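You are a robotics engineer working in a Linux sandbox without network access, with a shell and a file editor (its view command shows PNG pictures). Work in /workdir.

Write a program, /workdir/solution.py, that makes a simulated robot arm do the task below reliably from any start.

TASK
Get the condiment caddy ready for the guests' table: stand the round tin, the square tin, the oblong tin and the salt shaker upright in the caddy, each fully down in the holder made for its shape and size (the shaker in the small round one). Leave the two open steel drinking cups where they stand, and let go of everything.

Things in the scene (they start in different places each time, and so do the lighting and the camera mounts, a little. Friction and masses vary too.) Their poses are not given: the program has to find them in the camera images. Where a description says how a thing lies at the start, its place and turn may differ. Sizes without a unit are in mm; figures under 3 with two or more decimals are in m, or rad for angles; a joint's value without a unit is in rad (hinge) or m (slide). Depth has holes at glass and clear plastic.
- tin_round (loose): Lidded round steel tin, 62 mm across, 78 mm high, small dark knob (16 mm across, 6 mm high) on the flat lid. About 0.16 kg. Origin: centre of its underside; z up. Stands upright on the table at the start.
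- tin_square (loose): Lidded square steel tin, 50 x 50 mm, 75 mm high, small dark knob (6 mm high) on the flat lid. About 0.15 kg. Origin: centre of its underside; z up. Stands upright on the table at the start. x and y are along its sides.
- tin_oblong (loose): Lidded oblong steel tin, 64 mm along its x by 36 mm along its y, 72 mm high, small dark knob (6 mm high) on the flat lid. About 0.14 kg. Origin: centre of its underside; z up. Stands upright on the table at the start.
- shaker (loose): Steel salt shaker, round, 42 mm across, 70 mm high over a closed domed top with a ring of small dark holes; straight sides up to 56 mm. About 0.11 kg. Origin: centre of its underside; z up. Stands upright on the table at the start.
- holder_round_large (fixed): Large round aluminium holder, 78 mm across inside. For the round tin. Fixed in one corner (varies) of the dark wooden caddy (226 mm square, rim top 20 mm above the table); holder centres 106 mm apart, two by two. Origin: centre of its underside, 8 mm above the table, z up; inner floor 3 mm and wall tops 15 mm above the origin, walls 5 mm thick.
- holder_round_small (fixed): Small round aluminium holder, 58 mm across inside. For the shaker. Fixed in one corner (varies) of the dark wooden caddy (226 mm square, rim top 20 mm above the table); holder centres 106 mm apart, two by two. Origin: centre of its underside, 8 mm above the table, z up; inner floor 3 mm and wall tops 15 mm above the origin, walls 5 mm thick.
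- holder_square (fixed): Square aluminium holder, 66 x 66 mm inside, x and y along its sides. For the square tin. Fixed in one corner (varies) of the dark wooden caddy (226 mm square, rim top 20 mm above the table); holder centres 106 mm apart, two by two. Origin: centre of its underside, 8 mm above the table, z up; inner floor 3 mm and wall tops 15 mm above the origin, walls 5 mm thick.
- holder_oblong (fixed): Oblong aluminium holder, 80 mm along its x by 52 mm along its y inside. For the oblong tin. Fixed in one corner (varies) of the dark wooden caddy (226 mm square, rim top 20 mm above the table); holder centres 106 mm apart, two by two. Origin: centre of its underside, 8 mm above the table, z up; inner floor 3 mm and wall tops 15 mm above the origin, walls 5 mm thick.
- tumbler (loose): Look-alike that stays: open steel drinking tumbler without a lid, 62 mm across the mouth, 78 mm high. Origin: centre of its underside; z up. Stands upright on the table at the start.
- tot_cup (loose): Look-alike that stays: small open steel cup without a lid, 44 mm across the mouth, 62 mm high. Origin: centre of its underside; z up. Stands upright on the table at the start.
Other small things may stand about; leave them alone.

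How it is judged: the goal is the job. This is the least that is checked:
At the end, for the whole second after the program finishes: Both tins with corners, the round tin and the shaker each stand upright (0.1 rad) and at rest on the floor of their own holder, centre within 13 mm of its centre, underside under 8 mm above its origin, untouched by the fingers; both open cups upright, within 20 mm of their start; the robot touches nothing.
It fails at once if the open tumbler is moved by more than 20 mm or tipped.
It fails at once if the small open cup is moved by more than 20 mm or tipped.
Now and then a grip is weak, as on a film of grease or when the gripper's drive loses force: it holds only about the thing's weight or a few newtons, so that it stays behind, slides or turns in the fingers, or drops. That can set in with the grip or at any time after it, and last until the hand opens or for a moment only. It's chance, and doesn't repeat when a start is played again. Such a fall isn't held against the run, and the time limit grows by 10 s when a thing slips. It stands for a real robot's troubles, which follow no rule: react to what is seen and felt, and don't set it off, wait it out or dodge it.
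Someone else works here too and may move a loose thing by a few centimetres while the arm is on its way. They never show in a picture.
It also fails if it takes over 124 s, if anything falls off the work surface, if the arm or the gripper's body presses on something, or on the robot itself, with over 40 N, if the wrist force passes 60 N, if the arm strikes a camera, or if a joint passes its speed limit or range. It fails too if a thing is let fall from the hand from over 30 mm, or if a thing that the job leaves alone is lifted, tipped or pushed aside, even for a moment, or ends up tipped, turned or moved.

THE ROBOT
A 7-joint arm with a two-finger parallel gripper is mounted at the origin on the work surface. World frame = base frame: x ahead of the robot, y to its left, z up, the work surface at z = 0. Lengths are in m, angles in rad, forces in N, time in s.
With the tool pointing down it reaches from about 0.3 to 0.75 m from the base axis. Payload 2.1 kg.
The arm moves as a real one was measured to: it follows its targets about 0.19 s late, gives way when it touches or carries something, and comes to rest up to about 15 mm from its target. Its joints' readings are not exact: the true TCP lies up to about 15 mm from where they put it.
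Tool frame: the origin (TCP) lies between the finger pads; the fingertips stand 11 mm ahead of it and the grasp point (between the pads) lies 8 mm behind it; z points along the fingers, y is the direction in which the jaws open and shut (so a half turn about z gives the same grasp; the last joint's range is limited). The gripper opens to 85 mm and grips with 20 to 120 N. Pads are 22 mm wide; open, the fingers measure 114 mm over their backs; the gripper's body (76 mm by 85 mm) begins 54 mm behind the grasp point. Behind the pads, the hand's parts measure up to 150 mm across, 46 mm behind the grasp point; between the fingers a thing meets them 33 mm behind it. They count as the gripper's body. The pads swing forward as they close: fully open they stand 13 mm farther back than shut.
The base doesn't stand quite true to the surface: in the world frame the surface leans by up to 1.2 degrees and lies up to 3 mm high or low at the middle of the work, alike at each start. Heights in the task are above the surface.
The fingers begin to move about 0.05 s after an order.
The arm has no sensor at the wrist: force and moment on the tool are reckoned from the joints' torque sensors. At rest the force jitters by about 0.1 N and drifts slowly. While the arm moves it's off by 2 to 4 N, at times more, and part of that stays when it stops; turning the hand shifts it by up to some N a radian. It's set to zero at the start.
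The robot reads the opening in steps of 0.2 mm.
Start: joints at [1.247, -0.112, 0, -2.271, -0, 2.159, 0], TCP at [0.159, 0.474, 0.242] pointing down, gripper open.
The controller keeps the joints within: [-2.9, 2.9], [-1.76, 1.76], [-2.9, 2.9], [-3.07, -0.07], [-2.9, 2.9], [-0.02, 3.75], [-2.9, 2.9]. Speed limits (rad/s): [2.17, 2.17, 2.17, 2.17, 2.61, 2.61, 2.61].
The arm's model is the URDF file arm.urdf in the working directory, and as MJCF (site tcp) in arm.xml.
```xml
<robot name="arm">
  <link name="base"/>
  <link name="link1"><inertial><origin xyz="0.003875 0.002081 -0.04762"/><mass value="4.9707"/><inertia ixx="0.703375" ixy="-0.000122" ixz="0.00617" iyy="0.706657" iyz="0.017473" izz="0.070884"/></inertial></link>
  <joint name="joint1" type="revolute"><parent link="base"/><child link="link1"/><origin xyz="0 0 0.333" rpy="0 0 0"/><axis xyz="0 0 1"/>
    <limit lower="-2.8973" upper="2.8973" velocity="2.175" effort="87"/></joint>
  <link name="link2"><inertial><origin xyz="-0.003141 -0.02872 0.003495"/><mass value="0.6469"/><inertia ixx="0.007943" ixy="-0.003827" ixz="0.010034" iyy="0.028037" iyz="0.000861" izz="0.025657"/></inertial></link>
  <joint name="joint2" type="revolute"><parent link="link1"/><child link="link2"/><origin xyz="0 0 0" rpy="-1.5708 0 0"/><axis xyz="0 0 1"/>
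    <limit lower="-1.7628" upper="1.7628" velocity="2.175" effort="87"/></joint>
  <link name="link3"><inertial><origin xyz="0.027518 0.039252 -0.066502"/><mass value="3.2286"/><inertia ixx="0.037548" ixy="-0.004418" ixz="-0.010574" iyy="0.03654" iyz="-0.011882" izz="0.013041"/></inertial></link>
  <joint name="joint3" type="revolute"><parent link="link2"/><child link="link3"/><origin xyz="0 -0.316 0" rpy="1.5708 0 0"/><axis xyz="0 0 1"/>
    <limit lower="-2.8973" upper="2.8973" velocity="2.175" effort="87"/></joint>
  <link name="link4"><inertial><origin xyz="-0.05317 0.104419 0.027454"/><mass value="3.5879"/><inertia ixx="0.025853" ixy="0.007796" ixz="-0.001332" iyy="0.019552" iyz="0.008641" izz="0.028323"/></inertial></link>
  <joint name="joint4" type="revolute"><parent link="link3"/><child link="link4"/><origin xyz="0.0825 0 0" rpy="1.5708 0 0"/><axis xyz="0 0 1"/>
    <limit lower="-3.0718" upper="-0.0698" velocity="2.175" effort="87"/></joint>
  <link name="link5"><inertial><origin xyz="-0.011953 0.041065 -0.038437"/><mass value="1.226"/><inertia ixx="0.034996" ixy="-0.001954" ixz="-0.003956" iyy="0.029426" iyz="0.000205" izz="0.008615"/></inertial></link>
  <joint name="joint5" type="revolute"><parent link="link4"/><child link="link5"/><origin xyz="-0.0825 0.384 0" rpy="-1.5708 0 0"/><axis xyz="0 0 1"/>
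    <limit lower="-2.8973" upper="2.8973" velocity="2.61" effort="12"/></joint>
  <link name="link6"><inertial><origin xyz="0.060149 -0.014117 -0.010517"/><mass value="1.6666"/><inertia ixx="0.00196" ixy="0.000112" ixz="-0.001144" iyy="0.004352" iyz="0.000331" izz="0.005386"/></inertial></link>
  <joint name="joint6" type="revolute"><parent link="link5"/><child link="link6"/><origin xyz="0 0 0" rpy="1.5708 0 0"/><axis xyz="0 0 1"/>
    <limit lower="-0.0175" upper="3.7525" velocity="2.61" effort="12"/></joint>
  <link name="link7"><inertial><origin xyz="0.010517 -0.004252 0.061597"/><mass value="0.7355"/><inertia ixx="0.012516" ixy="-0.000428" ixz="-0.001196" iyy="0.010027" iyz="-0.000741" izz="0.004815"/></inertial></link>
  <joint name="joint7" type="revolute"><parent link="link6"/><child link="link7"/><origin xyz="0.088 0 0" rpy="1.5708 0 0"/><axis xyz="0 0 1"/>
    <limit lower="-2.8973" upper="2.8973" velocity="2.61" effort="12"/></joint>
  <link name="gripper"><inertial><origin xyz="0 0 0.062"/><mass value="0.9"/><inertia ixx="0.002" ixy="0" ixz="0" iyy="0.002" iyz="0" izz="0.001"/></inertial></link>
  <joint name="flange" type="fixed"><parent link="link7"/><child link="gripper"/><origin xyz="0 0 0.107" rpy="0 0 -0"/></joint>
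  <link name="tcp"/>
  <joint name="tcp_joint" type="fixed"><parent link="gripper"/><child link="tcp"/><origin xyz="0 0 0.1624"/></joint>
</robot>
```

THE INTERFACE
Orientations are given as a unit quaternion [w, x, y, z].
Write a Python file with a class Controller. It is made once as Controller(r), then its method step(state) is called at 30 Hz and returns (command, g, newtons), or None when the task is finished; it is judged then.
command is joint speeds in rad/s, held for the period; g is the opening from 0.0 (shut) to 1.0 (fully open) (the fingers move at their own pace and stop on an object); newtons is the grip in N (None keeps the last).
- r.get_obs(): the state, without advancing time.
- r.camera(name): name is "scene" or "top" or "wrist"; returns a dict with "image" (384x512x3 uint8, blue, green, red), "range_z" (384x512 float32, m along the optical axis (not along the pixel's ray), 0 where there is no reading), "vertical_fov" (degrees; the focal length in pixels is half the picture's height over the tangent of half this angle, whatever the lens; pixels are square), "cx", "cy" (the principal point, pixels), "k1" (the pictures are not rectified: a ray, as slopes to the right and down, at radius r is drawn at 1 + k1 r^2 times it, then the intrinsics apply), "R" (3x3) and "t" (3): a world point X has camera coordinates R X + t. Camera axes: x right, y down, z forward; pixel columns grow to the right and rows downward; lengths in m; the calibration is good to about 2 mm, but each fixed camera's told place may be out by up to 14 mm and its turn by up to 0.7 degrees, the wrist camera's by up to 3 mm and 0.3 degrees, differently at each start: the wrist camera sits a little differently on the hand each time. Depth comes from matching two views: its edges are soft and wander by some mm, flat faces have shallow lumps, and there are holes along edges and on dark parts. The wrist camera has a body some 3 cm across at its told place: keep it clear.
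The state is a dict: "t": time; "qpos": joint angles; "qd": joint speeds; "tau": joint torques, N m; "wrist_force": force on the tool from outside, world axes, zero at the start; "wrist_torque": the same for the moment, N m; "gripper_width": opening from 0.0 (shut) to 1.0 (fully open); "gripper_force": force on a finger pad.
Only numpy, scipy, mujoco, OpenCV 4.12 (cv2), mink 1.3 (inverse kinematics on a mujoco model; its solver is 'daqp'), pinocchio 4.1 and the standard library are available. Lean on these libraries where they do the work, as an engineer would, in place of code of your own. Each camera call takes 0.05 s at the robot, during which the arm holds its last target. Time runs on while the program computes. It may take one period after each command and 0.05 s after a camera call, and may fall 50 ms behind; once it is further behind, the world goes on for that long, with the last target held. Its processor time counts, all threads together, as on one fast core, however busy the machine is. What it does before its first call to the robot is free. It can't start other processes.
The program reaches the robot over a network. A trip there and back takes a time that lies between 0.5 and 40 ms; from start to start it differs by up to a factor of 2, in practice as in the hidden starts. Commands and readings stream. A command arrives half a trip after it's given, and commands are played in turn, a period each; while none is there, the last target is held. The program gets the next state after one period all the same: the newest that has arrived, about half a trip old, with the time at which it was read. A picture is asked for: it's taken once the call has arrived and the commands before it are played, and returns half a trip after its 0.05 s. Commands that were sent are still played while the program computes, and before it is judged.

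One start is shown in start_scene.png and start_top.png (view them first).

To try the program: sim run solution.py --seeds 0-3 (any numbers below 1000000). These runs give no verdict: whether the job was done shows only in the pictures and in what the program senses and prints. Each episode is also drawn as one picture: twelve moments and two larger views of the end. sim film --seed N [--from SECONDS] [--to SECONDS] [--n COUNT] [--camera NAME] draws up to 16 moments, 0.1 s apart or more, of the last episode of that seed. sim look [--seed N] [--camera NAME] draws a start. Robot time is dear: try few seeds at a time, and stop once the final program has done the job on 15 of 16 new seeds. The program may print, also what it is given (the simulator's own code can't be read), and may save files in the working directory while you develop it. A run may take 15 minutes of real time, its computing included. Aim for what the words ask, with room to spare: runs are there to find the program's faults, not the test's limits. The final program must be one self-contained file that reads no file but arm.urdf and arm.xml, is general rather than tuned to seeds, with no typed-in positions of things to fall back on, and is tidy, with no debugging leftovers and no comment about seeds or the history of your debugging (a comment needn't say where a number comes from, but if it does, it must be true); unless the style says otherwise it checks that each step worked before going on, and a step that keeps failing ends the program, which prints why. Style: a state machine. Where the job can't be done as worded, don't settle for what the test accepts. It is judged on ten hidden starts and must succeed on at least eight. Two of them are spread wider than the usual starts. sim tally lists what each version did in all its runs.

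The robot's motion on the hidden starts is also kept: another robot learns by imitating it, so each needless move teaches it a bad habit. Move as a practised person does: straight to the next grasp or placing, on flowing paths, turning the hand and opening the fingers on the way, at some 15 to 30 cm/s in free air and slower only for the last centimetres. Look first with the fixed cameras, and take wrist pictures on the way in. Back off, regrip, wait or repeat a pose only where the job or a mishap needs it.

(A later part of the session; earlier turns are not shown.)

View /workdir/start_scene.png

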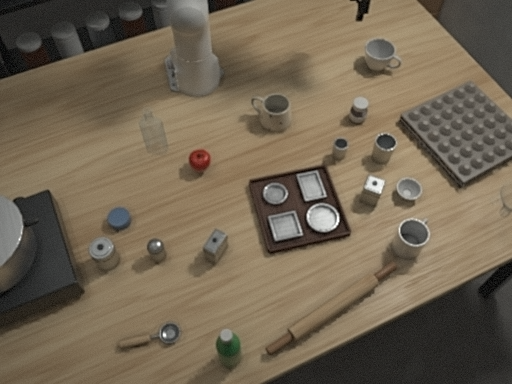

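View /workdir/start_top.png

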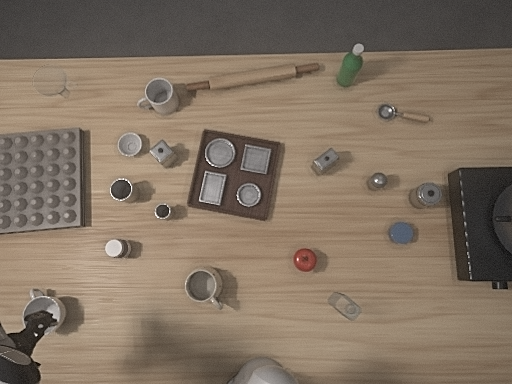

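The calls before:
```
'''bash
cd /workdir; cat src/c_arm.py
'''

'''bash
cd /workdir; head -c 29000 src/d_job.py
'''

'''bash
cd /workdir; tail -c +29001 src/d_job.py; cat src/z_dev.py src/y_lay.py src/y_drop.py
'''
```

```text
# ---------------------------------------------------------------- moving the arm

TRAVEL_SPEED, LIFT_SPEED, CLOSE_SPEED = 0.26, 0.18, 0.13
TURN_RADIUS = 0.17      # a turn is paced like a path this far from its axis
ACCELERATION, RAMP_TIME = 1.2, 0.35
SIDEWAYS = np.array([1, 1, 0, 1, 1, 1])
VERTICAL = 1 - SIDEWAYS


@dataclass
class Stroke:
    """A change of pose that speeds up smoothly, cruises and slows down smoothly."""
    change: np.ndarray
    start: float
    duration: float

    @classmethod
    def paced(cls, change, start, speed):
        distance, angle = np.linalg.norm(change[:3]), np.linalg.norm(change[3:])
        cruise = max(distance, angle * TURN_RADIUS) / speed
        shortest = max(np.sqrt(6 * max(distance, 0.12 * angle) / ACCELERATION), 0.3)
        return cls(change, start, cruise + RAMP_TIME if cruise > RAMP_TIME
                   else min(max(shortest, 2 * cruise), 2 * RAMP_TIME))

    @property
    def end(self):
        return self.start + self.duration

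    def at(self, time):
        """How much of the change is made by this time (or by each of these times)."""
        def run_up(x):
            ramped = np.clip(x, 0, 1)
            return ramped ** 3 - ramped ** 4 / 2 + np.maximum(x - 1, 0)

        ramp_time = min(RAMP_TIME, self.duration / 2)
        cruise = self.duration / ramp_time - 1
        x = (np.asarray(time) - self.start) / ramp_time
        return np.multiply.outer((run_up(x) - run_up(x - cruise)) / cruise, self.change)


class Arm:
    """Plays strokes as joint speeds, making up for the arm's uneven lag, friction and sag.

    The arm acts like springs and dampers, in its joints and at its flange, that pull it towards a
    delayed target. The figures below were fitted to its logged motion.
    """
    JOINT_SPRING = np.diag([38.0, 31, 46, 25, 25, 24, 9.6])
    JOINT_DAMPER = np.diag([5.2, 7.5, 6.5, 5.9, 2.6, 2.5, 1.2])
    FLANGE_SPRING, FLANGE_DAMPER = np.repeat([410.0, 14], 3), np.repeat([37.0, 1.8], 3)
    FRICTION = np.array([0.6, 0.9, 0.5, 0.7, 0.45, 0.5, 0.33])
    DELAY = 0.085
    LAG = 0.13          # beyond the delay, made the same in every direction
    SETTLING = 0.25     # time constant of the estimate of unexplained torques
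    MAX_SPEED = 0.8 * np.array([2.17, 2.17, 2.17, 2.17, 2.61, 2.61, 2.61])

    def __init__(self):
        self.model = mujoco.MjModel.from_xml_path("arm.xml")
        self.planned, self.measured = mink.Configuration(self.model), mink.Configuration(self.model)
        self.reach_task = mink.FrameTask("tcp", "site", position_cost=1.0, orientation_cost=0.5)
        self.elbow_task = mink.PostureTask(self.model, cost=np.array([0, 0, 0.02, 0, 0, 0, 0]))
        self.elbow_task.set_target(np.zeros(7))
        self.limits = [mink.ConfigurationLimit(self.model, min_distance_from_limits=0.08)]
        self.clock, self.strokes = 0.0, []
        self.touching = False       # while true, contact isn't mistaken for sag
        self.drag = np.zeros(7)     # torques that the model doesn't explain
        self.push_through = np.zeros(7)     # the part of the target that overcomes friction
        self.sent = deque(maxlen=12)
        self.origin = self.target = self.last = self.spring = self.damper = None

    def sense(self, state):
        self.measured.update(state["qpos"])
        jacobian = self.measured.get_frame_jacobian("gripper", "body")
        self.spring = self.JOINT_SPRING + jacobian.T * self.FLANGE_SPRING @ jacobian
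        self.damper = self.JOINT_DAMPER + jacobian.T * self.FLANGE_DAMPER @ jacobian
        if self.last is None:
            self.last, self.target = state, state["qpos"].copy()
            self.planned.update(state["qpos"])
            self.origin = hand_pose(self.hand(), state["qpos"][0] - state["qpos"][6])
        period = state["t"] - self.last["t"]
        if period > 1.5 * DT:
            self.sent.append(np.r_[state["t"] - DT, self.sent[-1][1:]])
        self.sent.append(np.r_[state["t"], self.target - self.push_through])
        if not self.touching:
            self.observe_drag(state, period)
        self.last = state

    def observe_drag(self, state, period):
        sent = np.array(self.sent)
        times = state["t"] - self.DELAY - period * np.array([0.125, 0.375, 0.625, 0.875])
        target = np.array([np.interp(times, sent[:, 0], joint).mean() for joint in sent.T[1:]])
        q, before = state["qpos"], self.last["qpos"]
        impulse = (period * self.spring @ (target - (q + before) / 2) - self.damper @ (q - before)
                   - self.measured.get_inertia_matrix() @ (state["qd"] - self.last["qd"]))
        self.drag = np.clip(self.drag + (impulse - period * self.drag) / (self.SETTLING + period), -4, 4)

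    def hand(self):
        """The tool frame by the joints' readings."""
        return self.measured.get_transform_frame_to_world("tcp", "site").as_matrix()

    def pose(self, time=None):
        """The planned pose, now or at the given times."""
        time = self.clock if time is None else time
        return self.origin + sum((s.at(time) for s in self.strokes), np.zeros((*np.shape(time), 6)))

    @property
    def goal(self):
        return self.origin + sum(s.change for s in self.strokes)

    @property
    def remaining(self):
        return self.goal - self.pose()

    @property
    def end(self):
        return max((s.end for s in self.strokes), default=self.clock)

    def stroke_to(self, goal, axes, speed, start=None):
        """Blend in a stroke that brings the chosen axes of the pose to the goal."""
        stroke = Stroke.paced((goal - self.goal) * axes, self.clock if start is None else start, speed)
        self.strokes.append(stroke)
        return stroke

    def halt(self):
        """Drop the rest of the plan."""
        self.origin, self.strokes = self.pose(), []

    def can_follow(self, poses):
        """Whether the joints can go through these poses from the present one, at an easy pace."""
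        trial = mink.Configuration(self.model, self.planned.q)
        for start, end in itertools.pairwise([self.goal, *poses]):
            steps = int(np.ceil(Stroke.paced(end - start, 0, LIFT_SPEED).duration / 0.15))
            for pose in np.linspace(start, end, steps + 1)[1:]:
                before = trial.q
                self.solve(trial, pose, 3)
                if (np.abs(self.reach_task.compute_error(trial)) > [0.002] * 3 + [0.02] * 3).any():
                    return False
                if (np.abs(trial.q - before) > 0.15 * 0.85 * self.MAX_SPEED).any():
                    return False
        return True

    def solve(self, configuration, pose, rounds):
        self.reach_task.set_target(mink.SE3.from_matrix(hand_frame(pose)))
        for _ in range(rounds):
            step = mink.solve_ik(configuration, [self.reach_task, self.elbow_task], 1.0, "daqp",
                                 damping=1e-4, limits=self.limits)
            configuration.integrate_inplace(step, 1.0)

    def command(self):
        self.clock += DT
        self.origin = self.origin + sum(s.change for s in self.strokes if s.end <= self.clock)
        self.strokes = [s for s in self.strokes if s.end > self.clock]
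        before = self.planned.q
        self.solve(self.planned, self.pose(), 2)
        speed = (self.planned.q - before) / DT
        friction = np.linalg.solve(self.spring, self.FRICTION * np.tanh(speed / 0.03))
        self.push_through += 0.35 * (friction - self.push_through)
        lead = np.linalg.solve(self.spring, self.damper @ speed + self.drag) - self.LAG * speed
        command = (self.planned.q + lead + self.push_through - self.target) / DT
        command /= max(1.0, np.max(np.abs(command) / self.MAX_SPEED))
        self.target = self.target + command * DT
        return command


# ---------------------------------------------------------------- keeping clear

JAW_RANGE = 0.085


def hand_boxes(opening):
    """The hand as rows (centre x, half x, half y, front z) of boxes that reach back without end."""
    return np.array([[0, 0.012, opening / 2 + 0.015, 0.011],     # fingertips
                     [0, 0.016, opening / 2 + 0.024, -0.020],    # finger links
                     [0, 0.020, 0.075, -0.046],                  # knuckles
                     [0, 0.040, 0.045, -0.060],                  # body
                     [-0.08, 0.022, 0.022, -0.110],              # wrist camera
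                     [0, 0.070, 0.070, -0.160]])                 # wrist


class Obstacles:
    """What stands on the table, as points (x, y, height): rough from above, exact from the wrist."""
    STEP = 0.005

    def __init__(self, view, hand_xy):
        cloud = view.cloud(0.015, 0.22)
        cloud = cloud[(np.linalg.norm(cloud[:, :2] - hand_xy, axis=1) > 0.12) | (cloud[:, 2] < 0.12)]
        thin_walled = cloud[:, 2] > 0.033    # rims of cups read too low from afar
        cloud[thin_walled, 2] = np.maximum(cloud[thin_walled, 2], np.minimum(1.5 * cloud[thin_walled, 2], 0.09))
        self.rough = self.thinned(cloud, np.zeros(2), 0.85)
        self.exact = np.zeros((0, 3))
        self.glass = view.glass()

    def thinned(self, cloud, centre, half):
        heights = height_map(cloud, centre, half, self.STEP)
        cells = np.argwhere(heights > 0)
        return np.c_[centre + (cells[:, ::-1] - len(heights) // 2) * self.STEP, heights[heights > 0]]

    def shift_rough(self, offset):
        self.rough[:, :2] += offset
        self.glass[:, :2] += offset

    def update(self, view):
        """Replace what was known of the region that a wrist picture shows."""
        def unseen(points):
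            if not len(points):
                return points
            hidden = [view.sample(view.hidden, points[None, :, :2], height, outside=1)[0] for height in (0.02, 0.08)]
            return points[(hidden[0] | hidden[1]) > 0]

        fresh = self.thinned(view.cloud(0.015, 0.22, solid=True), view.camera[:2, 3], 0.3)
        self.rough, self.exact = unseen(self.rough), np.vstack([unseen(self.exact), fresh])

    def remove(self, kind, pose):
        self.rough = self.rough[~self.belongs(self.rough, kind, pose, 0.012)]
        self.exact = self.exact[~self.belongs(self.exact, kind, pose, 0.007)]

    def add(self, kind, pose, footing):
        xy = square_grid(0.035, self.STEP).reshape(-1, 2)
        xy = turn(xy[kind.outline(xy) <= 0.001], pose[5]) + pose[:2]
        self.exact = np.vstack([self.exact, np.c_[xy, np.full(len(xy), footing + kind.height + 0.003)]])

    @staticmethod
    def belongs(points, kind, pose, margin):
        """Which points lie on a thing, or over its footprint if it stands."""
        local = into(thing_frame(pose), points)
        return kind.outline(local) < margin if lean(pose) < 0.1 else kind.surface(local) < margin

    def near(self, xy, radius, without=None):
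        """The points within a radius, less those of the thing (kind, pose) if one is given."""
        groups = []
        for points, margin in ((self.rough, 0.012), (self.exact, 0.007), (self.glass, -1)):
            points = points[np.hypot(*(points[:, :2] - xy).T) < radius]
            groups.append(points[~self.belongs(points, *without, margin)] if without else points)
        return np.vstack(groups)


def box_gaps(points, poses, boxes):
    """For upright hand poses: each point's sideways gap from each box, as (box, pose, point)."""
    local = turn((points[None, :, :2] - poses[:, None, :2]).astype(np.float32), -poses[:, 5:].astype(np.float32))
    x, y = local[..., 0], np.abs(local[..., 1])
    return np.array([np.maximum(np.abs(x - centre) - half_x, y - half_y)
                     for centre, half_x, half_y, _ in boxes.astype(np.float32)])


def clearance(points, xy, height, yaws, opening):
    """For each yaw, the least gap between the points and a hand that comes down to xy and height."""
    boxes = hand_boxes(opening)
    points = points[points[:, 2] > height - 0.025]
    poses = np.zeros((len(yaws), 6))
    poses[:, :2], poses[:, 5] = xy, yaws
    overhead = 1.5 * (height - boxes[:, 3, None, None] - points[:, 2])
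    return np.maximum(box_gaps(points, poses, boxes), overhead).min((0, 2), initial=0.05)


def height_needed(points, poses, boxes, margins):
    """For each pose, the TCP height at which the boxes pass over all points within its margin."""
    beneath = box_gaps(points, poses, boxes) < margins[:, None]
    return (beneath * (points[:, 2] + boxes[:, 3, None, None]).astype(np.float32)).max((0, 2), initial=0.0)


def slant_clearance(points, pose, opening):
    """The least gap between a hand in any attitude and the points or the table, which is at z = 0."""
    hand, boxes = hand_frame(pose), hand_boxes(opening)
    x, y, z = into(hand, points).T
    gaps = [np.max([np.abs(x - centre) - half_x, np.abs(y) - half_y, z - front], axis=0).min(initial=0.05)
            for centre, half_x, half_y, front in boxes]
    rise = hand[2, :3]
    lowest = hand[2, 3] + boxes[:, 0] * rise[0] + boxes[:, 3] * rise[2] - boxes[:, 1:3] @ np.abs(rise[:2])
    return min(*gaps, 2 * lowest.min())
```

```text
# ---------------------------------------------------------------- the job

GRIP_FORCE = 50.0
LOOK_HEIGHT = 0.155     # of the TCP, for the first wrist picture of a thing
TURNING_HEIGHT = 0.20   # of the TCP, for slanting the hand and for searching
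HEADROOM = 0.022        # over whatever the hand or its load passes
WRIST_RANGE = 2.5       # of the last joint
MAX_MISHAPS = 8         # for each thing


class State(enum.Enum):
    SURVEY = enum.auto()    # find everything with the top camera
    CHOOSE = enum.auto()    # pick the next thing and how to grasp it
    REACH = enum.auto()     # travel to it, and find it with the wrist camera
    GRASP = enum.auto()     # come down around it and close the fingers
    CARRY = enum.auto()     # bring it over its holder
    LOWER = enum.auto()     # set it down in the holder
    RELEASE = enum.auto()   # let go, and check that it's seated
    INSPECT = enum.auto()   # withdraw and check the whole caddy
    SEARCH = enum.auto()    # after a mishap: find the thing again
    PICK_UP = enum.auto()   # after a mishap: grasp a thing that leans or lies
    PUT_DOWN = enum.auto()  # after a mishap: put it on the table, upright if it can be, to grasp it anew
    DONE = enum.auto()


class GiveUp(Exception):
    """The job can't be finished."""


class LostGrip(Exception):
    """The thing is no longer between the fingers."""


@dataclass
class Plan:
    """How to grasp a thing."""
    kind: Kind
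    yaw: float          # of the hand
    depth: float        # of the TCP below the thing's top
    span: float         # of the thing between the pads
    opening: float
    clearance: float
    cost: float


def crowding(gap):
    """The cost of a small gap, in the same measure as a turn of the hand in rad."""
    return (np.maximum(0.018 - gap, 0) / 0.007) ** 2


def wrist_strain(xy, yaw):
    """The cost of a yaw that brings the last joint near the end of its range."""
    angle = np.abs(np.arctan2(xy[1], xy[0]) - yaw)
    return 0.1 * angle ** 2 + 100 * (angle > WRIST_RANGE)


def backed_off(pose, distance):
    """A hand pose drawn back along the fingers."""
    return np.r_[pose[:3] - distance * hand_frame(pose)[:3, 2], pose[3:]]


class Controller:
    """Each state is a generator that yields once per control period and returns the next state."""

    def __init__(self, robot):
        self.robot, self.arm = robot, Arm()
        self.opening, self.sensed = JAW_RANGE, None
        self.push = 0.0                 # smoothed upward force on the tool
        self.mount = None               # the wrist camera in the tool frame
        self.camera_error = np.zeros(3)
        self.first_view = self.caddy = self.obstacles = self.table_z = None
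        self.drift = np.zeros(2)        # from the top camera's places to the arm's
        self.poses = {}                 # of the things that still have to be placed
        self.footing = dict.fromkeys(KINDS, 0.0)    # heights of their undersides
        self.seen_close, self.placed = set(), set()
        self.kind = self.plan = None    # the thing in work, and its grasp
        self.held = None                # its frame in the tool frame, while it's held
        self.mishaps = Counter()
        self.machine = self.run()

    def step(self, state):
        self.sensed = state
        self.push += 0.5 * (state["wrist_force"][2] - self.push)
        self.arm.sense(state)
        if next(self.machine, State.DONE) is State.DONE:
            return None
        return self.arm.command(), self.opening / JAW_RANGE, GRIP_FORCE

    def run(self):
        state = State.SURVEY
        try:
            while state is not State.DONE:
                self.state = state
                try:
                    state = yield from getattr(self, state.name.lower())()
                except LostGrip:
                    self.arm.halt()
                    self.poses[self.kind] = thing_pose(self.arm.hand() @ self.held)
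                    self.held, self.opening, self.arm.touching = None, self.plan.opening, False
                    state = self.mishap("it slipped from the fingers", State.SEARCH)
            print("All four things stand in their holders.")
        except GiveUp as reason:
            print(f"Giving up in state {state.name}: {reason}.")

    def mishap(self, problem, next_state):
        subject = self.kind.name if self.kind else "survey"
        print(f"{self.sensed['t']:.1f} s, {subject}: {problem}")
        self.mishaps[subject] += 1
        if self.mishaps[subject] > MAX_MISHAPS:
            raise GiveUp(f"too many mishaps with the {subject}")
        return next_state

    def note(self, *args):
        pass

    # ------------------------------------------------------------ sensing

    @property
    def gap(self):
        return self.sensed["gripper_width"] * JAW_RANGE

    def calibrate_wrist(self):
        """Note how the camera sits on the resting hand. The open fingers show its sideways error."""
        view, hand = View(self.robot.camera("wrist"), close_up=True), self.arm.hand()
        x, y, z = into(hand, view.points[view.valid]).T
        pads = y[(z > -0.03) & (z < -0.008) & (np.abs(x) < 0.007) & (np.abs(y) < 0.052)]
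        self.mount = np.linalg.inv(hand) @ view.camera
        if min(np.sum(pads > 0), np.sum(pads < 0)) > 50:
            error = (np.median(pads[pads > 0]) + np.median(pads[pads < 0])) / 2
            self.camera_error = error * self.mount[1, :3]
            self.mount[1, 3] -= error
        self.table_z = on_table(view.plane, hand[:2, 3], 0, 0)[2]

    def look(self):
        """A wrist picture with the hand and its load left out. Measures how the load sits."""
        shot = self.robot.camera("wrist")
        view = View({**shot, "t": shot["t"] + self.camera_error}, close_up=True)
        hand = view.camera @ np.linalg.inv(self.mount)
        local = cv2.transform(view.points, np.linalg.inv(hand)[:3])
        x, y, z = cv2.split(local)
        own = (z < 0.016) & (np.abs(x) < 0.045) & (np.abs(y) < 0.09)
        if self.held is not None:
            between = view.solid & (view.heights > 0.027) & (np.abs(y) < self.plan.span / 2 - 0.005) & (np.abs(x) < 0.07)
            load = fit_load(self.kind, local[between & (z > -0.038) & (z < 0.07)], self.held)
            if load is None:
                raise LostGrip
            self.note('load', (load - self.held)[:3, 3], load[:3, 2], load[:3, 3])
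            self.held = load
            x, y, z = cv2.split(cv2.transform(local, np.linalg.inv(load)[:3]))
            own |= ((np.abs(x) < self.kind.length / 2 + 0.008) & (np.abs(y) < self.kind.width / 2 + 0.008)
                    & (z > -0.008) & (z < self.kind.height + 0.012))
        view.hide(own)
        self.table_z = on_table(view.plane, hand[:2, 3], 0, 0)[2]
        return view

    def anchor(self, offset):
        """Shift all that only the top camera has seen by the error found close up."""
        self.drift += offset
        self.obstacles.shift_rough(offset)
        if self.caddy.rough:
            self.caddy.pose[:2] += offset
        for kind in set(self.poses) - self.seen_close:
            self.poses[kind][:2] += offset

    def locate(self):
        """Update the standing thing's pose from a wrist picture. Returns whether it was seen."""
        kind, view = self.kind, self.look()
        expected = self.poses[kind]
        found = assign(find_things(view, expected[:2], 0.11, self.footing[kind]), [kind], limit=2.8)
        self.note('locate', [(s.kind.name, s.pose[[0, 1, 2, 5]] - expected[[0, 1, 2, 5]], s.misfit, np.array(s.dbg)) for s in found.values()], (view.camera @ np.linalg.inv(self.mount))[:3, 3] - expected[:3])
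        if not found:
            return False
        self.obstacles.remove(kind, self.above_table(expected))
        if kind not in self.seen_close:
            self.anchor(found[kind].pose[:2] - expected[:2])
        self.poses[kind] = found[kind].pose
        self.seen_close.add(kind)
        self.obstacles.update(view)
        self.obstacles.add(kind, self.poses[kind], self.footing[kind])
        return True

    def locate_caddy(self, view):
        """Update the caddy's pose from a wrist picture. Returns whether it was seen."""
        pose = self.caddy.measure(view, 0.06 if self.caddy.rough else 0.02)
        self.note('caddy', None if pose is None else pose - self.caddy.pose, getattr(self.caddy, 'dbg', [])[:3])
        if pose is None:
            return False
        if self.caddy.rough:
            self.anchor(pose[:2] - self.caddy.pose[:2])
        self.caddy.pose, self.caddy.rough = pose, False
        return True

    def find_again(self, view):
        known = self.obstacles.near(view.camera[:2, 3], 0.5)
        last_place = middle_of(self.kind, thing_frame(self.poses[self.kind]))[:2]
        known = known[np.linalg.norm(known[:, :2] - last_place, axis=1) > 0.05]
        return find_fallen(view, self.kind, known, self.caddy.pose[:2])

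    def seated(self, kind, pose):
        """Whether a thing at this pose stands on the floor of its holder."""
        seat = self.caddy.seat(kind)
        offset = pose - seat
        self.note('seated', kind.name, offset[:5], wrap(offset[5], kind.period) * (not kind.round))
        return np.linalg.norm(offset[:2]) < 0.012 and -0.005 < offset[2] < 0.007 and lean(offset) < 0.11

    def above_table(self, pose):
        """The pose with its z turned into a height."""
        return pose - self.table_z * VERTICAL

    # ------------------------------------------------------------ planning

    def seat_yaws(self, kind, twist, near):
        """Yaws of the hand that suit the holder, when the thing's yaw is the hand's plus twist."""
        step = np.radians(15) if kind.round else kind.period
        first = near if kind.round else near + wrap(self.caddy.seat(kind)[5] - twist - near, step)
        return first + step * np.arange(-round(np.pi / step), round(np.pi / step) + 1)

    def placing_costs(self, kind, yaws, span):
        seat = self.caddy.seat(kind)
        points = self.obstacles.near(seat[:2], 0.13)
        gaps = clearance(points, seat[:2], HOLDER_FLOOR + kind.height - 0.028, yaws, span + 0.016)
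        return 0.5 * crowding(gaps) + wrist_strain(seat, yaws)

    def plan_grasp(self, kind, turn_cost):
        """The grasp with the best mix of room for the fingers and little turning, here and at the holder."""
        pose, now = self.poses[kind], self.arm.goal[5]
        step = np.radians(15) if kind.round else np.pi / 2
        first = now if kind.round else now + wrap(pose[5] - now, step)
        yaws = first + step * np.arange(-round(np.pi / step), round(np.pi / step) + 1)
        spans = np.where(np.abs(np.sin(yaws - pose[5])) > 0.7, kind.length, kind.width)
        points = self.obstacles.near(pose[:2], 0.13, without=(kind, self.above_table(pose)))
        full_depth = 0.028 if kind.knob else 0.032
        plans = []
        for span in set(spans):
            own, lengthwise = yaws[spans == span], span > kind.width
            ends = self.seat_yaws(kind, lengthwise * np.pi / 2, now)
            costs = (turn_cost * np.abs(own - now) + wrist_strain(pose, own) + lengthwise
                     + (self.placing_costs(kind, ends, span) + 0.7 * np.abs(ends - own[:, None])).min(1))
            for play, raised, penalty in ((0.011, 0, 0), (0.007, 0, 1.0), (0.007, 0.008, 2.0), (0.0045, 0.008, 3.5)):
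                if plans and penalty + costs.min() > min(plan.cost for plan in plans):
                    break
                opening, depth = min(span + 2 * play, JAW_RANGE), full_depth - raised
                gaps = clearance(points, pose[:2], self.footing[kind] + kind.height - depth, own, opening)
                total = costs + crowding(gaps) + penalty
                best = np.argmin(total)
                plans.append(Plan(kind, own[best], depth, span, opening, gaps[best], total[best]))
        return min(plans, key=lambda plan: plan.cost)

    def grasp_pose(self):
        pose = self.poses[self.kind]
        point = thing_frame(pose) @ [0, 0, self.kind.height - self.plan.depth, 1]
        return np.r_[point[:3], pose[3:5], self.plan.yaw]

    def load_yaw(self, hand_yaw):
        return thing_pose(hand_frame(np.r_[np.zeros(5), hand_yaw]) @ self.held)[5]

    def placing_pose(self, yaw):
        """The hand's pose, near this yaw, that puts the load in the middle of its holder."""
        seat, load_yaw = self.caddy.seat(self.kind), self.load_yaw(yaw)
        seat[5] = load_yaw if self.kind.round else load_yaw + wrap(seat[5] - load_yaw, self.kind.period)
        return hand_pose(thing_frame(seat) @ np.linalg.inv(self.held), yaw)

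    def slanted_route(self, pose):
        """Waypoints by which the hand slants high up and then comes to the pose along its fingers."""
        near = backed_off(pose, 0.06)
        return [np.r_[near[:2], self.table_z + TURNING_HEIGHT, near[3:]], near, pose]

    def best_slanted(self, options, without=None):
        """Of (hand pose, opening, cost, ...) options, the cheapest with room that the arm can reach."""
        ranked = []
        for option in options:
            pose, opening, cost = option[:3]
            points = self.obstacles.near(pose[:2], 0.3, without)
            gap = min(slant_clearance(points, self.above_table(backed_off(pose, back)), opening)
                      for back in (0, 0.03, 0.06))
            if gap > 0.002:
                ranked.append((cost + crowding(gap) + 0.5 * abs(pose[5] - self.arm.goal[5]), option))
        ranked.sort(key=lambda entry: entry[0])
        self.note('slanted options', len(ranked), [round(r[0], 1) for r in ranked[:8]])
        return next((option for _, option in ranked[:60] if self.arm.can_follow(self.slanted_route(option[0]))), None)

    def slanted_grasps(self, kind, matrix):
        """Options (pose, opening, cost, span) for a thing that leans or lies, with the jaws across its axis.

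        The slant is the angle between the hand and the thing's axis. Up to about 60 degrees the hand
        can stand the thing on the table; a greater slant only serves to lay it down in a better place.
        """
        leaning = matrix[2, 2] > 0.8
        if kind.round:
            level = np.arctan2(-matrix[2, 1], -matrix[2, 0])    # the roll at which the jaws are level
            rolls = level + np.arange(0, 2 * np.pi, np.pi / 6 if leaning else np.pi)
        else:
            rolls = np.arange(4) * np.pi / 2
        slants = np.radians([0] if leaning else [30, 38, 45, 52, 60, 75, 90, 105, 120])
        for roll, slant, play in itertools.product(rolls, np.unique([slants, -slants]), (0.011, 0.006)):
            span = kind.length if abs(np.sin(roll)) > 0.7 else kind.width
            opening, radius = min(span + 2 * play, JAW_RANGE), (kind.length + kind.width - span) / 2
            sin, cos = abs(np.sin(slant)), np.cos(slant)
            # As far from the nearer end as the palm allows.
            depth = np.clip((0.036 - radius * sin) / max(abs(cos), 0.01), 0.015, 0.028 + 0.004 * (not kind.knob))
            grip = frame((kind.height - depth if cos > 0 else depth) * UP,
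                         Rotation.from_euler("ZY", [roll, slant]).as_matrix()) @ FLIP
            hand = matrix @ grip
            if hand[2, 2] > -0.45 or not leaning and abs(hand[2, 1]) > 0.5:
                continue
            pose = hand_pose(hand, self.arm.goal[5])
            pose = backed_off(pose, max(self.table_z + 0.019 - pose[2], 0) / -hand[2, 2])
            can_stand = cos > 0.45 and slant_clearance(np.zeros((0, 3)), hand_pose(grip, 0), opening) > 0.006
            cost = lean(pose) ** 2 + (slant ** 2 if can_stand else 8) + (play < 0.01)
            for full_turn in (0, -2 * np.pi, 2 * np.pi):
                if abs(np.arctan2(pose[1], pose[0]) - pose[5] - full_turn) < WRIST_RANGE + 0.3:
                    yield pose + [0, 0, 0, 0, 0, full_turn], opening, cost, span

    def resting_places(self):
        """Options (pose, opening, cost) for putting the load on a free spot: standing, or else lying."""
        kind, here = self.kind, self.arm.goal
        spots = square_grid(0.32, 0.04).reshape(-1, 2) + here[:2]
        spots = spots[np.abs(np.linalg.norm(spots, axis=1) - 0.52) < 0.13]
        room, _ = KDTree(self.obstacles.near(here[:2], 0.7)[:, :2]).query(spots)
        costs = 4 * np.linalg.norm(spots - here[:2], axis=1) + 40 * np.maximum(0.11 - room, 0)
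        for spot in (spot for spot in np.argsort(costs)[:10] if room[spot] > 0.055):
            xy = spots[spot]
            frames = [(thing_frame(np.r_[xy, self.table_z, 0, 0, yaw]), 0.0) for yaw in np.arange(12) * np.pi / 6]
            # Lying, with its top towards the robot and room there for the slanted hand.
            for heading in np.arctan2(-xy[1], -xy[0]) + np.radians([-80, -40, 0, 40, 80]):
                axis = np.array([np.cos(heading), np.sin(heading), 0])
                beyond = self.obstacles.near(xy + 0.10 * axis[:2], 0.075)
                for roll in np.arange(4) * np.pi / 2:
                    rotation = Rotation.from_euler("zyz", [roll, np.pi / 2, heading]).as_matrix()
                    height = (kind.width if abs(np.sin(roll)) > 0.7 else kind.length) / 2
                    frames.append((frame(np.r_[xy, self.table_z + height] - axis * kind.height / 2, rotation),
                                   20 + 100 * beyond[:, 2].max(initial=0)))
            for matrix, penalty in frames:
                hand = matrix @ np.linalg.inv(self.held)
                if hand[2, 2] < -0.4 and abs(hand[2, 1]) < 0.1:
                    pose = hand_pose(hand, np.arctan2(xy[1], xy[0]))
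                    yield pose, self.plan.opening, costs[spot] + penalty

    def swept_boxes(self):
        if self.held is None:
            return hand_boxes(max(self.opening, self.gap))
        along = self.kind.length + self.kind.width - self.plan.span
        load = [self.held[0, 3], along / 2, self.plan.span / 2, self.held[2, 3]]
        return np.vstack([hand_boxes(self.plan.span), load])

    def lowest_safe_z(self, poses, margins):
        middle = (poses[0, :2] + poses[-1, :2]) / 2
        points = self.obstacles.near(middle, np.linalg.norm(poses[0, :2] - middle) + 0.14)
        track = poses[::max(1, len(poses) // 6), :2]
        points = points[KDTree(track).query(points[:, :2])[0] < 0.15]
        return self.table_z + HEADROOM + height_needed(points, poses, self.swept_boxes(), margins)

    def travel(self, goal, lowest):
        """Rise and move over to the goal, in an arc that clears what is on the way."""
        arm, start = self.arm, self.arm.goal
        across = Stroke.paced((goal - start) * SIDEWAYS, 0.0, TRAVEL_SPEED)
        times = np.linspace(0, across.duration, 24)
        moved = across.at(times)
        swept = np.linalg.norm(moved[:, :2], axis=1) + 0.05 * np.linalg.norm(moved[:, 3:], axis=1)
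        needed = self.lowest_safe_z(start + moved, np.minimum(0.006 + 0.4 * swept, 0.035))
        rise = arm.stroke_to(max(needed.max(), self.table_z + lowest), VERTICAL, LIFT_SPEED)
        if rise.change[2] < 0:
            rise.duration = max(rise.duration, 0.8 * across.duration)
        needed[swept < 0.003] = -1
        waits = np.arange(0, rise.duration + DT, DT)
        clear = (arm.pose(arm.clock + waits[:, None] + times)[..., 2] >= needed - 0.010).all(1)
        across.start = arm.clock + waits[np.argmax(clear)]
        arm.strokes.append(across)

    def come_down(self, z, speed):
        """Go down to z, starting as early as the sideways motion that's left allows."""
        arm = self.arm
        times = np.linspace(arm.clock, max(arm.end, arm.clock + DT), 10)
        poses = arm.pose(times)
        left = arm.goal - poses
        left = np.linalg.norm(left[:, :2], axis=1) + 0.05 * np.abs(left[:, 5])
        needed = self.lowest_safe_z(poses, np.minimum(0.004 + 0.4 * left, 0.03)) - 0.005
        needed = np.where(left < 0.002, -1, np.minimum(needed, poses[:, 2] - 0.002))
        stroke = Stroke.paced((z - arm.goal) * VERTICAL, arm.clock, speed)
        waits = np.arange(0, times[-1] - arm.clock + DT, DT)
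        clear = (poses[:, 2] + stroke.at(times - waits[:, None])[..., 2] >= needed).all(1)
        stroke.start += waits[np.argmax(clear)] if clear.any() else waits[-1]
        arm.strokes.append(stroke)
        return stroke

    def flow_through(self, waypoints, speeds):
        """Strokes from one waypoint to the next, each beginning as the one before slows down."""
        for pose, speed in zip(waypoints, speeds):
            self.arm.stroke_to(pose, 1, speed, start=max(self.arm.clock, self.arm.end - 0.2))

    def off_course(self, goal):
        change = goal - self.arm.goal
        return np.linalg.norm(change[:2]) + 0.03 * np.linalg.norm(change[3:])

    # ------------------------------------------------------------ waiting and acting

    def until(self, condition, timeout=np.inf):
        """Let the arm move until the condition holds, keeping an eye on the load."""
        end = self.arm.clock + timeout
        while not condition() and self.arm.clock < end:
            yield
            if self.held is not None and self.gap < self.plan.span - 0.008:
                raise LostGrip

    def until_arrived(self, early=0.0):
        end = self.arm.end + Arm.DELAY + Arm.LAG - early
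        yield from self.until(lambda: self.arm.clock >= end)

    def until_in_view(self, xy):
        """Wait for the hand to near a place, with the fingers not hiding it from the camera."""
        def in_view():
            ahead = into(self.arm.hand(), np.r_[xy, self.table_z + 0.07])
            left = self.arm.remaining
            return (np.linalg.norm(ahead[:2]) < 0.10 and -0.06 < ahead[0] < 0.045
                    and abs(left[5]) < 0.4 and abs(left[2]) < 0.01)
        yield from self.until(in_view, timeout=self.arm.end - self.arm.clock + 0.2)

    def until_open(self):
        yield from self.until(lambda: self.gap > self.opening - 0.004, timeout=0.8)

    def descend_gently(self, until_z=-np.inf):
        """Follow the plan down to its end or to until_z. Returns False, stopping, if the hand meets something."""
        rest, end = self.push, self.arm.end + Arm.DELAY + Arm.LAG - 0.13
        yield from self.until(lambda: self.arm.clock >= end or self.arm.hand()[2, 3] < until_z or self.push > rest + 9)
        if self.push > rest + 9:
            self.arm.halt()
            return False
        return True

    def close_fingers(self):
        """Close on the thing and note how it sits. Returns whether the fingers stopped at its width."""
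        self.note('close', self.arm.hand()[:3, 3] - self.arm.goal[:3])
        self.opening, gaps = 0.0, deque([1.0], maxlen=2)

        def stopped():
            gaps.append(self.gap)
            return self.gap < self.plan.opening - 0.003 and max(gaps) - min(gaps) < 0.0005

        yield from self.until(stopped, timeout=1.5)
        self.note('shut', self.gap, self.sensed['gripper_force'], hand_pose(self.arm.hand(), self.arm.goal[5]) - self.arm.goal)
        if abs(self.gap - self.plan.span) > 0.005:
            self.opening = self.plan.opening
            yield from self.until_open()
            return False
        # The pads centre the thing and square it up; only its swing and slide between them remain.
        thing = np.linalg.inv(self.arm.hand()) @ thing_frame(self.poses[self.kind])
        axis = thing[:3, 2] * [1, 0, 1] / np.hypot(thing[0, 2], thing[2, 2])
        side = np.array([0.0, 1.0, 0.0])
        x_axis = side if self.plan.span > self.kind.width else np.cross(side, axis)
        self.held = frame(thing[:3, 3] * [1, 0, 1], np.c_[x_axis, np.cross(axis, x_axis), axis])
        self.obstacles.remove(self.kind, self.above_table(self.poses[self.kind]))
        return True

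    def touch_down(self, z):
        """Finish a descent that ends a little below z. Returns how far above z the hand stopped."""
        if (yield from self.descend_gently(until_z=z + 0.016)):
            self.note('entering', self.arm.hand()[:3, 3] - self.arm.goal[:3])
            self.arm.touching = True
            yield from self.descend_gently()
            yield from self.until(lambda: np.abs(self.sensed["qd"]).max() < 0.03, timeout=0.25)
            self.arm.touching = False
        self.note('down', self.arm.hand()[:3, 3] - self.arm.goal[:3], self.arm.hand()[2, 3] - z, self.push)
        return self.arm.hand()[2, 3] - z

    def look_from_above(self, xy, height):
        """Bring the wrist camera over a place, and take a picture."""
        yaw = np.arctan2(xy[1], xy[0])
        yaw += np.clip(self.arm.goal[5] - yaw, -WRIST_RANGE, WRIST_RANGE)
        xy = xy + turn(np.array([0.033, 0]), yaw)
        xy *= np.clip(np.linalg.norm(xy), 0.3, 0.72) / np.linalg.norm(xy)
        self.travel(np.r_[xy, 0, 0, 0, yaw], height)
        yield from self.until_arrived(early=0.1)
        return self.look()

    # ------------------------------------------------------------ states of the job

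    def survey(self):
        view = View(self.robot.camera("top"), close_up=False)
        if self.caddy is None:
            self.calibrate_wrist()
            self.first_view, self.caddy = view, find_caddy(view)
            self.obstacles = Obstacles(view, self.arm.goal[:2])
        missing = [kind for kind in KINDS if kind not in self.placed and kind not in self.poses]
        for kind, sighting in assign(find_things(view, np.zeros(2), 0.8), missing, limit=8.0).items():
            self.poses[kind] = sighting.pose + np.r_[self.drift, 0, 0, 0, 0]
        if self.caddy is None or not self.poses:
            yield
            self.kind = None
            return self.mishap("the top camera doesn't show the caddy and what's left to place", State.SURVEY)
        return State.CHOOSE

    def choose(self):
        if not self.poses:
            return State.INSPECT if len(self.placed) == len(KINDS) else State.SURVEY
        plans = [self.plan_grasp(kind, turn_cost=0.7) for kind in self.poses]
        here = self.arm.goal[:2]
        self.plan = min(plans, key=lambda plan: plan.cost + 8 * np.linalg.norm(self.poses[plan.kind][:2] - here))
        self.kind = self.plan.kind
        self.note('choose', [(g.kind.name, np.array([g.yaw, g.opening, g.clearance, g.cost])) for g in plans], self.kind.name)
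        yield
        return State.REACH

    def reach(self):
        self.travel(self.grasp_pose(), LOOK_HEIGHT + self.footing[self.kind])
        yield from self.until(lambda: self.arm.hand()[2, 3] > self.table_z + 0.12, timeout=2.0)
        self.opening = self.plan.opening
        yield from self.until_in_view(self.poses[self.kind][:2])
        if self.locate():
            return State.GRASP
        yield from self.until_arrived()
        if self.locate():
            return State.GRASP
        return self.mishap("it isn't where it was seen before", State.SEARCH)

    def grasp(self):
        kind, arm = self.kind, self.arm
        self.plan = self.plan_grasp(kind, turn_cost=2.5)
        self.note('aim', np.array([self.plan.yaw - self.arm.goal[5], self.plan.opening, self.plan.depth, self.plan.clearance]))
        if self.plan.clearance < -0.002:
            return self.mishap("there's no room for the fingers", State.CHOOSE)
        self.opening = self.plan.opening
        arm.stroke_to(self.grasp_pose(), SIDEWAYS, LIFT_SPEED)
        self.come_down(self.grasp_pose()[2], CLOSE_SPEED)
        last_look = self.poses[kind][2] + kind.height + 0.032
        yield from self.until(lambda: arm.pose()[2] < last_look)
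        before = self.poses[kind][5]
        if not self.locate():
            arm.halt()
            return self.mishap("it's gone from under the hand", State.REACH)
        self.plan.yaw += wrap(self.poses[kind][5] - before, kind.period)
        if self.off_course(self.grasp_pose()) > 0.008:
            arm.halt()
            yield
            return self.mishap("it has moved", State.GRASP)
        arm.stroke_to(self.grasp_pose(), 1, CLOSE_SPEED)
        if not (yield from self.descend_gently()):
            return self.mishap("the fingers met something on the way down", State.REACH)
        if not (yield from self.close_fingers()):
            return self.mishap("the fingers didn't close on its sides", State.SEARCH)
        return State.CARRY

    def carry(self):
        now = self.arm.goal[5]
        yaws = self.seat_yaws(self.kind, self.load_yaw(now) - now, now)
        yaw = yaws[np.argmin(self.placing_costs(self.kind, yaws, self.plan.span) + 0.7 * np.abs(yaws - now))]
        self.travel(self.placing_pose(yaw), self.held[2, 3] + HOLDER_TOP + 0.06)
        yield from self.until_in_view(self.arm.goal[:2])
        view = self.look()
        if not self.locate_caddy(view):
            yield from self.until_arrived()
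            view = self.look()
            if not self.locate_caddy(view):
                yield
                return self.mishap("the wrist camera doesn't show the caddy", State.CARRY)
        self.obstacles.update(view)
```

```text
       return State.LOWER

    def lower(self):
        arm = self.arm
        goal = self.placing_pose(arm.goal[5])
        if lean(goal) > 0.35:
            return self.mishap("it has swung round in the fingers", State.PUT_DOWN)
        arm.stroke_to(goal, SIDEWAYS, LIFT_SPEED)
        over_walls = self.come_down(goal[2] + 0.022, CLOSE_SPEED)
        yield from self.until(lambda: arm.pose()[2] < goal[2] + 0.034)
        self.locate_caddy(self.look())
        aimed, goal = goal, self.placing_pose(arm.goal[5])
        if self.off_course(goal) > 0.008 or goal[2] > aimed[2] + 0.006:
            arm.halt()
            arm.stroke_to(goal + 0.04 * VERTICAL, VERTICAL, LIFT_SPEED)
            yield from self.until_arrived()
            return self.mishap("it isn't in line with the holder", State.LOWER)
        arm.stroke_to(goal, SIDEWAYS, CLOSE_SPEED)
        arm.stroke_to(goal[2] - 0.004, VERTICAL, 0.07, start=max(arm.clock, over_walls.end - 0.25))
        short = yield from self.touch_down(goal[2])
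        if short > 0.005:
            self.look()     # it may have slid down in the fingers
            short = arm.hand()[2, 3] - self.placing_pose(arm.goal[5])[2]
        if short > 0.006:
            return self.mishap(f"it stopped {1000 * short:.0f} mm above the holder's floor", State.CARRY)
        return State.RELEASE

    def release(self):
        kind, left_at = self.kind, self.arm.hand() @ self.held
        self.opening, self.held = min(self.plan.span + 0.018, JAW_RANGE), None
        yield from self.until(lambda: self.gap > self.plan.span + 0.010, timeout=0.8)
        matrix, share = refit(self.look(), kind, left_at, 0.003)
        self.poses[kind] = thing_pose(matrix)
        self.obstacles.add(kind, self.poses[kind], HOLDER_FLOOR)
        self.note('share', share, 'YAW', kind.name[:3], self.arm.goal[5])
        if share < 0.6 or not self.seated(kind, self.poses[kind]):
            return self.mishap("it isn't seated in its holder", State.SEARCH)
        self.placed.add(kind)
        del self.poses[kind]
        return State.CHOOSE

    def inspect(self):
        view = yield from self.look_from_above(self.caddy.pose[:2], TURNING_HEIGHT + 0.04)
        self.locate_caddy(view)
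        for kind in KINDS:
            matrix, share = refit(view, kind, thing_frame(self.caddy.seat(kind)), 0.012)
            self.note('ishare', share)
            if share < 0.6 or not self.seated(kind, thing_pose(matrix)):
                self.kind, self.poses[kind] = kind, self.caddy.seat(kind)
                self.placed.remove(kind)
                return self.mishap("it doesn't look seated from above", State.SEARCH)
        return State.DONE

    # ------------------------------------------------------------ states after a mishap

    def search(self):
        kind = self.kind
        place = middle_of(kind, thing_frame(self.poses[kind]))[:2]
        for height in (LOOK_HEIGHT + 0.015, 0.30):
            view = yield from self.look_from_above(place, height)
            self.opening = JAW_RANGE
            if (matrix := self.find_again(view)) is not None:
                break
        else:
            matrix, view = yield from self.search_widely()
        if matrix[2, 2] < 0.99 and (height > TURNING_HEIGHT or np.linalg.norm(middle_of(kind, matrix)[:2] - place) > 0.05):
            self.obstacles.update(view)
            self.poses[kind] = thing_pose(matrix)
            return self.mishap("it lies some way off, or is still rolling", State.SEARCH)
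        self.obstacles.update(view)
        self.seen_close.add(kind)
        pose = self.poses[kind] = thing_pose(matrix)
        self.note('found', pose, matrix[:3, 2])
        if np.linalg.norm(pose[:2] - self.caddy.pose[:2]) < 0.15:
            self.locate_caddy(view)
        if self.seated(kind, pose):
            self.placed.add(kind)
            del self.poses[kind]
            return State.CHOOSE
        upright = on_table(view.plane, pose[:2], 0.0, pose[5])
        if lean(pose - upright) > 0.08:
            return State.PICK_UP
        self.footing[kind] = pose[2] - upright[2] if pose[2] > upright[2] + 0.004 else 0.0
        self.plan = self.plan_grasp(kind, turn_cost=0.7)
        return State.REACH

    def search_widely(self):
        """Move out of the top camera's way, and look closely wherever it shows something new."""
        side = 1 if self.arm.goal[1] > 0 else -1
        yield from self.look_from_above(np.array([0.15, 0.42 * side]), 0.30)
        view = View(self.robot.camera("top"), close_up=False)
        places = [xy + self.drift for xy in newcomers(self.first_view, view)]
        places += [s.pose[:2] + self.drift for top in find_things(view, np.zeros(2), 0.8)
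                   for s in top if s.kind is self.kind and s.misfit < 5]
        seats = [self.caddy.seat(kind)[:2] for kind in self.placed]
        for xy in places:
            if np.linalg.norm(xy) < 0.78 and all(np.linalg.norm(xy - seat) > 0.03 for seat in seats):
                view = yield from self.look_from_above(xy, TURNING_HEIGHT)
                if (matrix := self.find_again(view)) is not None:
                    return matrix, view
        raise GiveUp(f"the {self.kind.name} is nowhere within reach")

    def pick_up(self):
        kind, arm = self.kind, self.arm
        matrix = thing_frame(self.poses[kind])
        option = self.best_slanted(self.slanted_grasps(kind, matrix), (kind, self.above_table(self.poses[kind])))
        if option is None:
            raise GiveUp(f"the hand can't get at the {kind.name} as it lies")
        pose, self.opening, _, span = option
        self.note('slanted grasp', pose, self.opening)
        self.plan = Plan(kind, pose[5], 0.0, span, self.opening, 0.0, 0.0)
        high, near, _ = self.slanted_route(pose)
        self.flow_through([high, near], [LIFT_SPEED, CLOSE_SPEED])
        yield from self.until_arrived()
        # Slanting the hand changes the error of the joints' readings, so look again.
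        seen, share = refit(self.look(), kind, matrix, 0.012)
        shift = middle_of(kind, seen) - middle_of(kind, matrix)
        self.note('refit', share, shift, seen[:3, 2] - matrix[:3, 2])
        if share < 0.6 or np.linalg.norm(shift) > 0.02:
            self.flow_through([high], [LIFT_SPEED])
            yield from self.until_arrived(early=0.3)
            return self.mishap("it has moved", State.SEARCH)
        self.poses[kind][:3] += shift
        pose[:3] += shift
        self.flow_through([backed_off(pose, 0.055), pose], [CLOSE_SPEED, 0.08])
        gripped = (yield from self.descend_gently()) and (yield from self.close_fingers())
        self.flow_through([high if lean(pose) < 0.5 else np.r_[pose[:2], high[2:]]] if gripped else [near, high],
                          [LIFT_SPEED] * 2)
        yield from self.until_arrived(early=0.4)
        if not gripped:
            return self.mishap("the fingers didn't close on its sides", State.SEARCH)
        return State.CARRY if self.held[2, 2] < -0.95 else State.PUT_DOWN

    def put_down(self):
        arm = self.arm
        arm.stroke_to(self.table_z + TURNING_HEIGHT, VERTICAL, LIFT_SPEED)
        option = self.best_slanted(self.resting_places())
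        if option is None:
            raise GiveUp(f"there's no free place to put the {self.kind.name} down")
        pose, table_z = option[0], self.table_z
        resting = hand_frame(pose) @ self.held
        self.note('rest at', option[0], resting[:3, 2])
        self.flow_through([np.r_[pose[:2], arm.goal[2], pose[3:]], pose + 0.04 * VERTICAL], [LIFT_SPEED, CLOSE_SPEED])
        yield from self.until_arrived()
        resting[2, 3] += on_table(self.look().plane, pose[:2], 0, 0)[2] - table_z
        pose = hand_pose(resting @ np.linalg.inv(self.held), pose[5])
        self.flow_through([pose - 0.008 * VERTICAL], [0.06])
        if (yield from self.touch_down(pose[2])) > 0.015:
            return self.mishap("it met something on the way to the table", State.PUT_DOWN)
        self.poses[self.kind], self.opening, self.held = thing_pose(resting), self.plan.opening, None
        yield from self.until_open()
        self.flow_through(self.slanted_route(pose)[1::-1], [CLOSE_SPEED, LIFT_SPEED])
        yield from self.until_arrived(early=0.5)
        return State.SEARCH


import pickle, hashlib, time as _time
np.set_printoptions(precision=4, suppress=True, linewidth=220, legacy='1.25')
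_Base = Controller
class _Rec:
    def __init__(s, r, c): s.r, s.c = r, c
    def camera(s, n):
        p = s.r.camera(n); c = s.c
        c.pics.append((n, len(c.log), c.state.name, p, None if c.held is None else c.held.copy(), c.kind and c.kind.name)); return p
class Controller(_Base):
    def __init__(s, r):
        s.log, s.pics = [], []
        super().__init__(_Rec(r, s))
    def note(s, *a): print('  %.2f' % s.sensed['t'], *a)
    def step(s, st):
        t = _time.process_time()
        try: o = super().step(st)
        except Exception:
            import traceback; print(traceback.format_exc()); o = None
        s.log.append(dict(st, state=s.state.name, ref=s.arm.pose(), drag=s.arm.drag.copy(), tgt=s.arm.target.copy(), cmd=o, cpu=_time.process_time() - t))
        if o is None or st['t'] > 122:
            h = hashlib.md5(s.pics[0][3]['t'].tobytes()).hexdigest()[:6]; print('SAVED', h)
            pickle.dump((s.log, s.pics), open(f'/workdir/data/r_{h}.pkl', 'wb')); return None
        return o

_Dev = Controller
class Controller(_Dev):
    done = None
    def carry(s):
        if s.done is None:
            s.rng = np.random.default_rng(int(abs(s.pics[0][3]['t'][0]) * 1e9)); s.done = set(); s.todo = [KINDS[i] for i in s.rng.permutation(4)[:2]]
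        if s.kind in s.todo and s.kind not in s.done:
            s.done.add(s.kind); a = s.arm; g = a.goal
            spots = square_grid(.3, .02).reshape(-1, 2) + g[:2]; spots = spots[(np.abs(np.linalg.norm(spots, axis=1) - .53) < .1) & (abs(spots[:, 1]) < .4)]
            room, _ = KDTree(s.obstacles.near(g[:2], .7)[:, :2]).query(spots); xy = spots[np.argmax(np.minimum(room, .1) - .1 * np.linalg.norm(spots - g[:2], axis=1))]
            d = s.rng.uniform(0, 6.28)
            s.travel(np.r_[xy, 0, 0, 0, g[5]], .17); yield from s.until_arrived(.3)
            a.stroke_to(np.r_[xy, s.table_z + .075, .72 * np.cos(g[5] + 1.57) * np.sign(d - 3.14), .72 * np.sin(g[5] + 1.57) * np.sign(d - 3.14), g[5]], 1, .1); yield from s.until_arrived()
            print('TEST lay', s.kind.name); s.opening = JAW_RANGE
            for _ in range(20): yield
            p = a.goal; a.stroke_to(np.r_[p[:2], .15, 0, 0, p[5]], VERTICAL, .2); a.stroke_to(np.r_[p[:2], .15, 0, 0, p[5]], SIDEWAYS, .2, a.clock + .4)
            for _ in range(35): yield
            s.poses[s.kind][:2] = xy + .02 * turn(np.array([-1., 0]), g[5]); s.held = None
            return s.mishap('test', State.SEARCH)
        return (yield from super().carry())

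_Dev = Controller
class Controller(_Dev):
    rng = None; t_open = -1
    def step(s, st):
        o = super().step(st)
        if o is None: return o
        if s.rng is None:
            s.rng = np.random.default_rng(int(abs(s.pics[0][3]['t'][0]) * 1e9)); s.todo = {KINDS[i]: s.rng.choice([s.rng.uniform(.02, .12), s.rng.uniform(.05, .3)]) for i in s.rng.permutation(4)[:2]}
        if s.state.name in ('CARRY', 'LOWER') and s.kind in s.todo and s.arm.hand()[2, 3] > .075 and np.linalg.norm(s.arm.hand()[:2, 3] - s.caddy.seat(s.kind)[:2]) < s.todo[s.kind]:
            print('TEST drop', s.kind.name, round(st['t'], 2), round(s.todo.pop(s.kind), 3)); s.t_open = st['t'] + .2
        if st['t'] < s.t_open: o = (o[0], (s.plan.span + .003) / JAW_RANGE, o[2])
        return o
```

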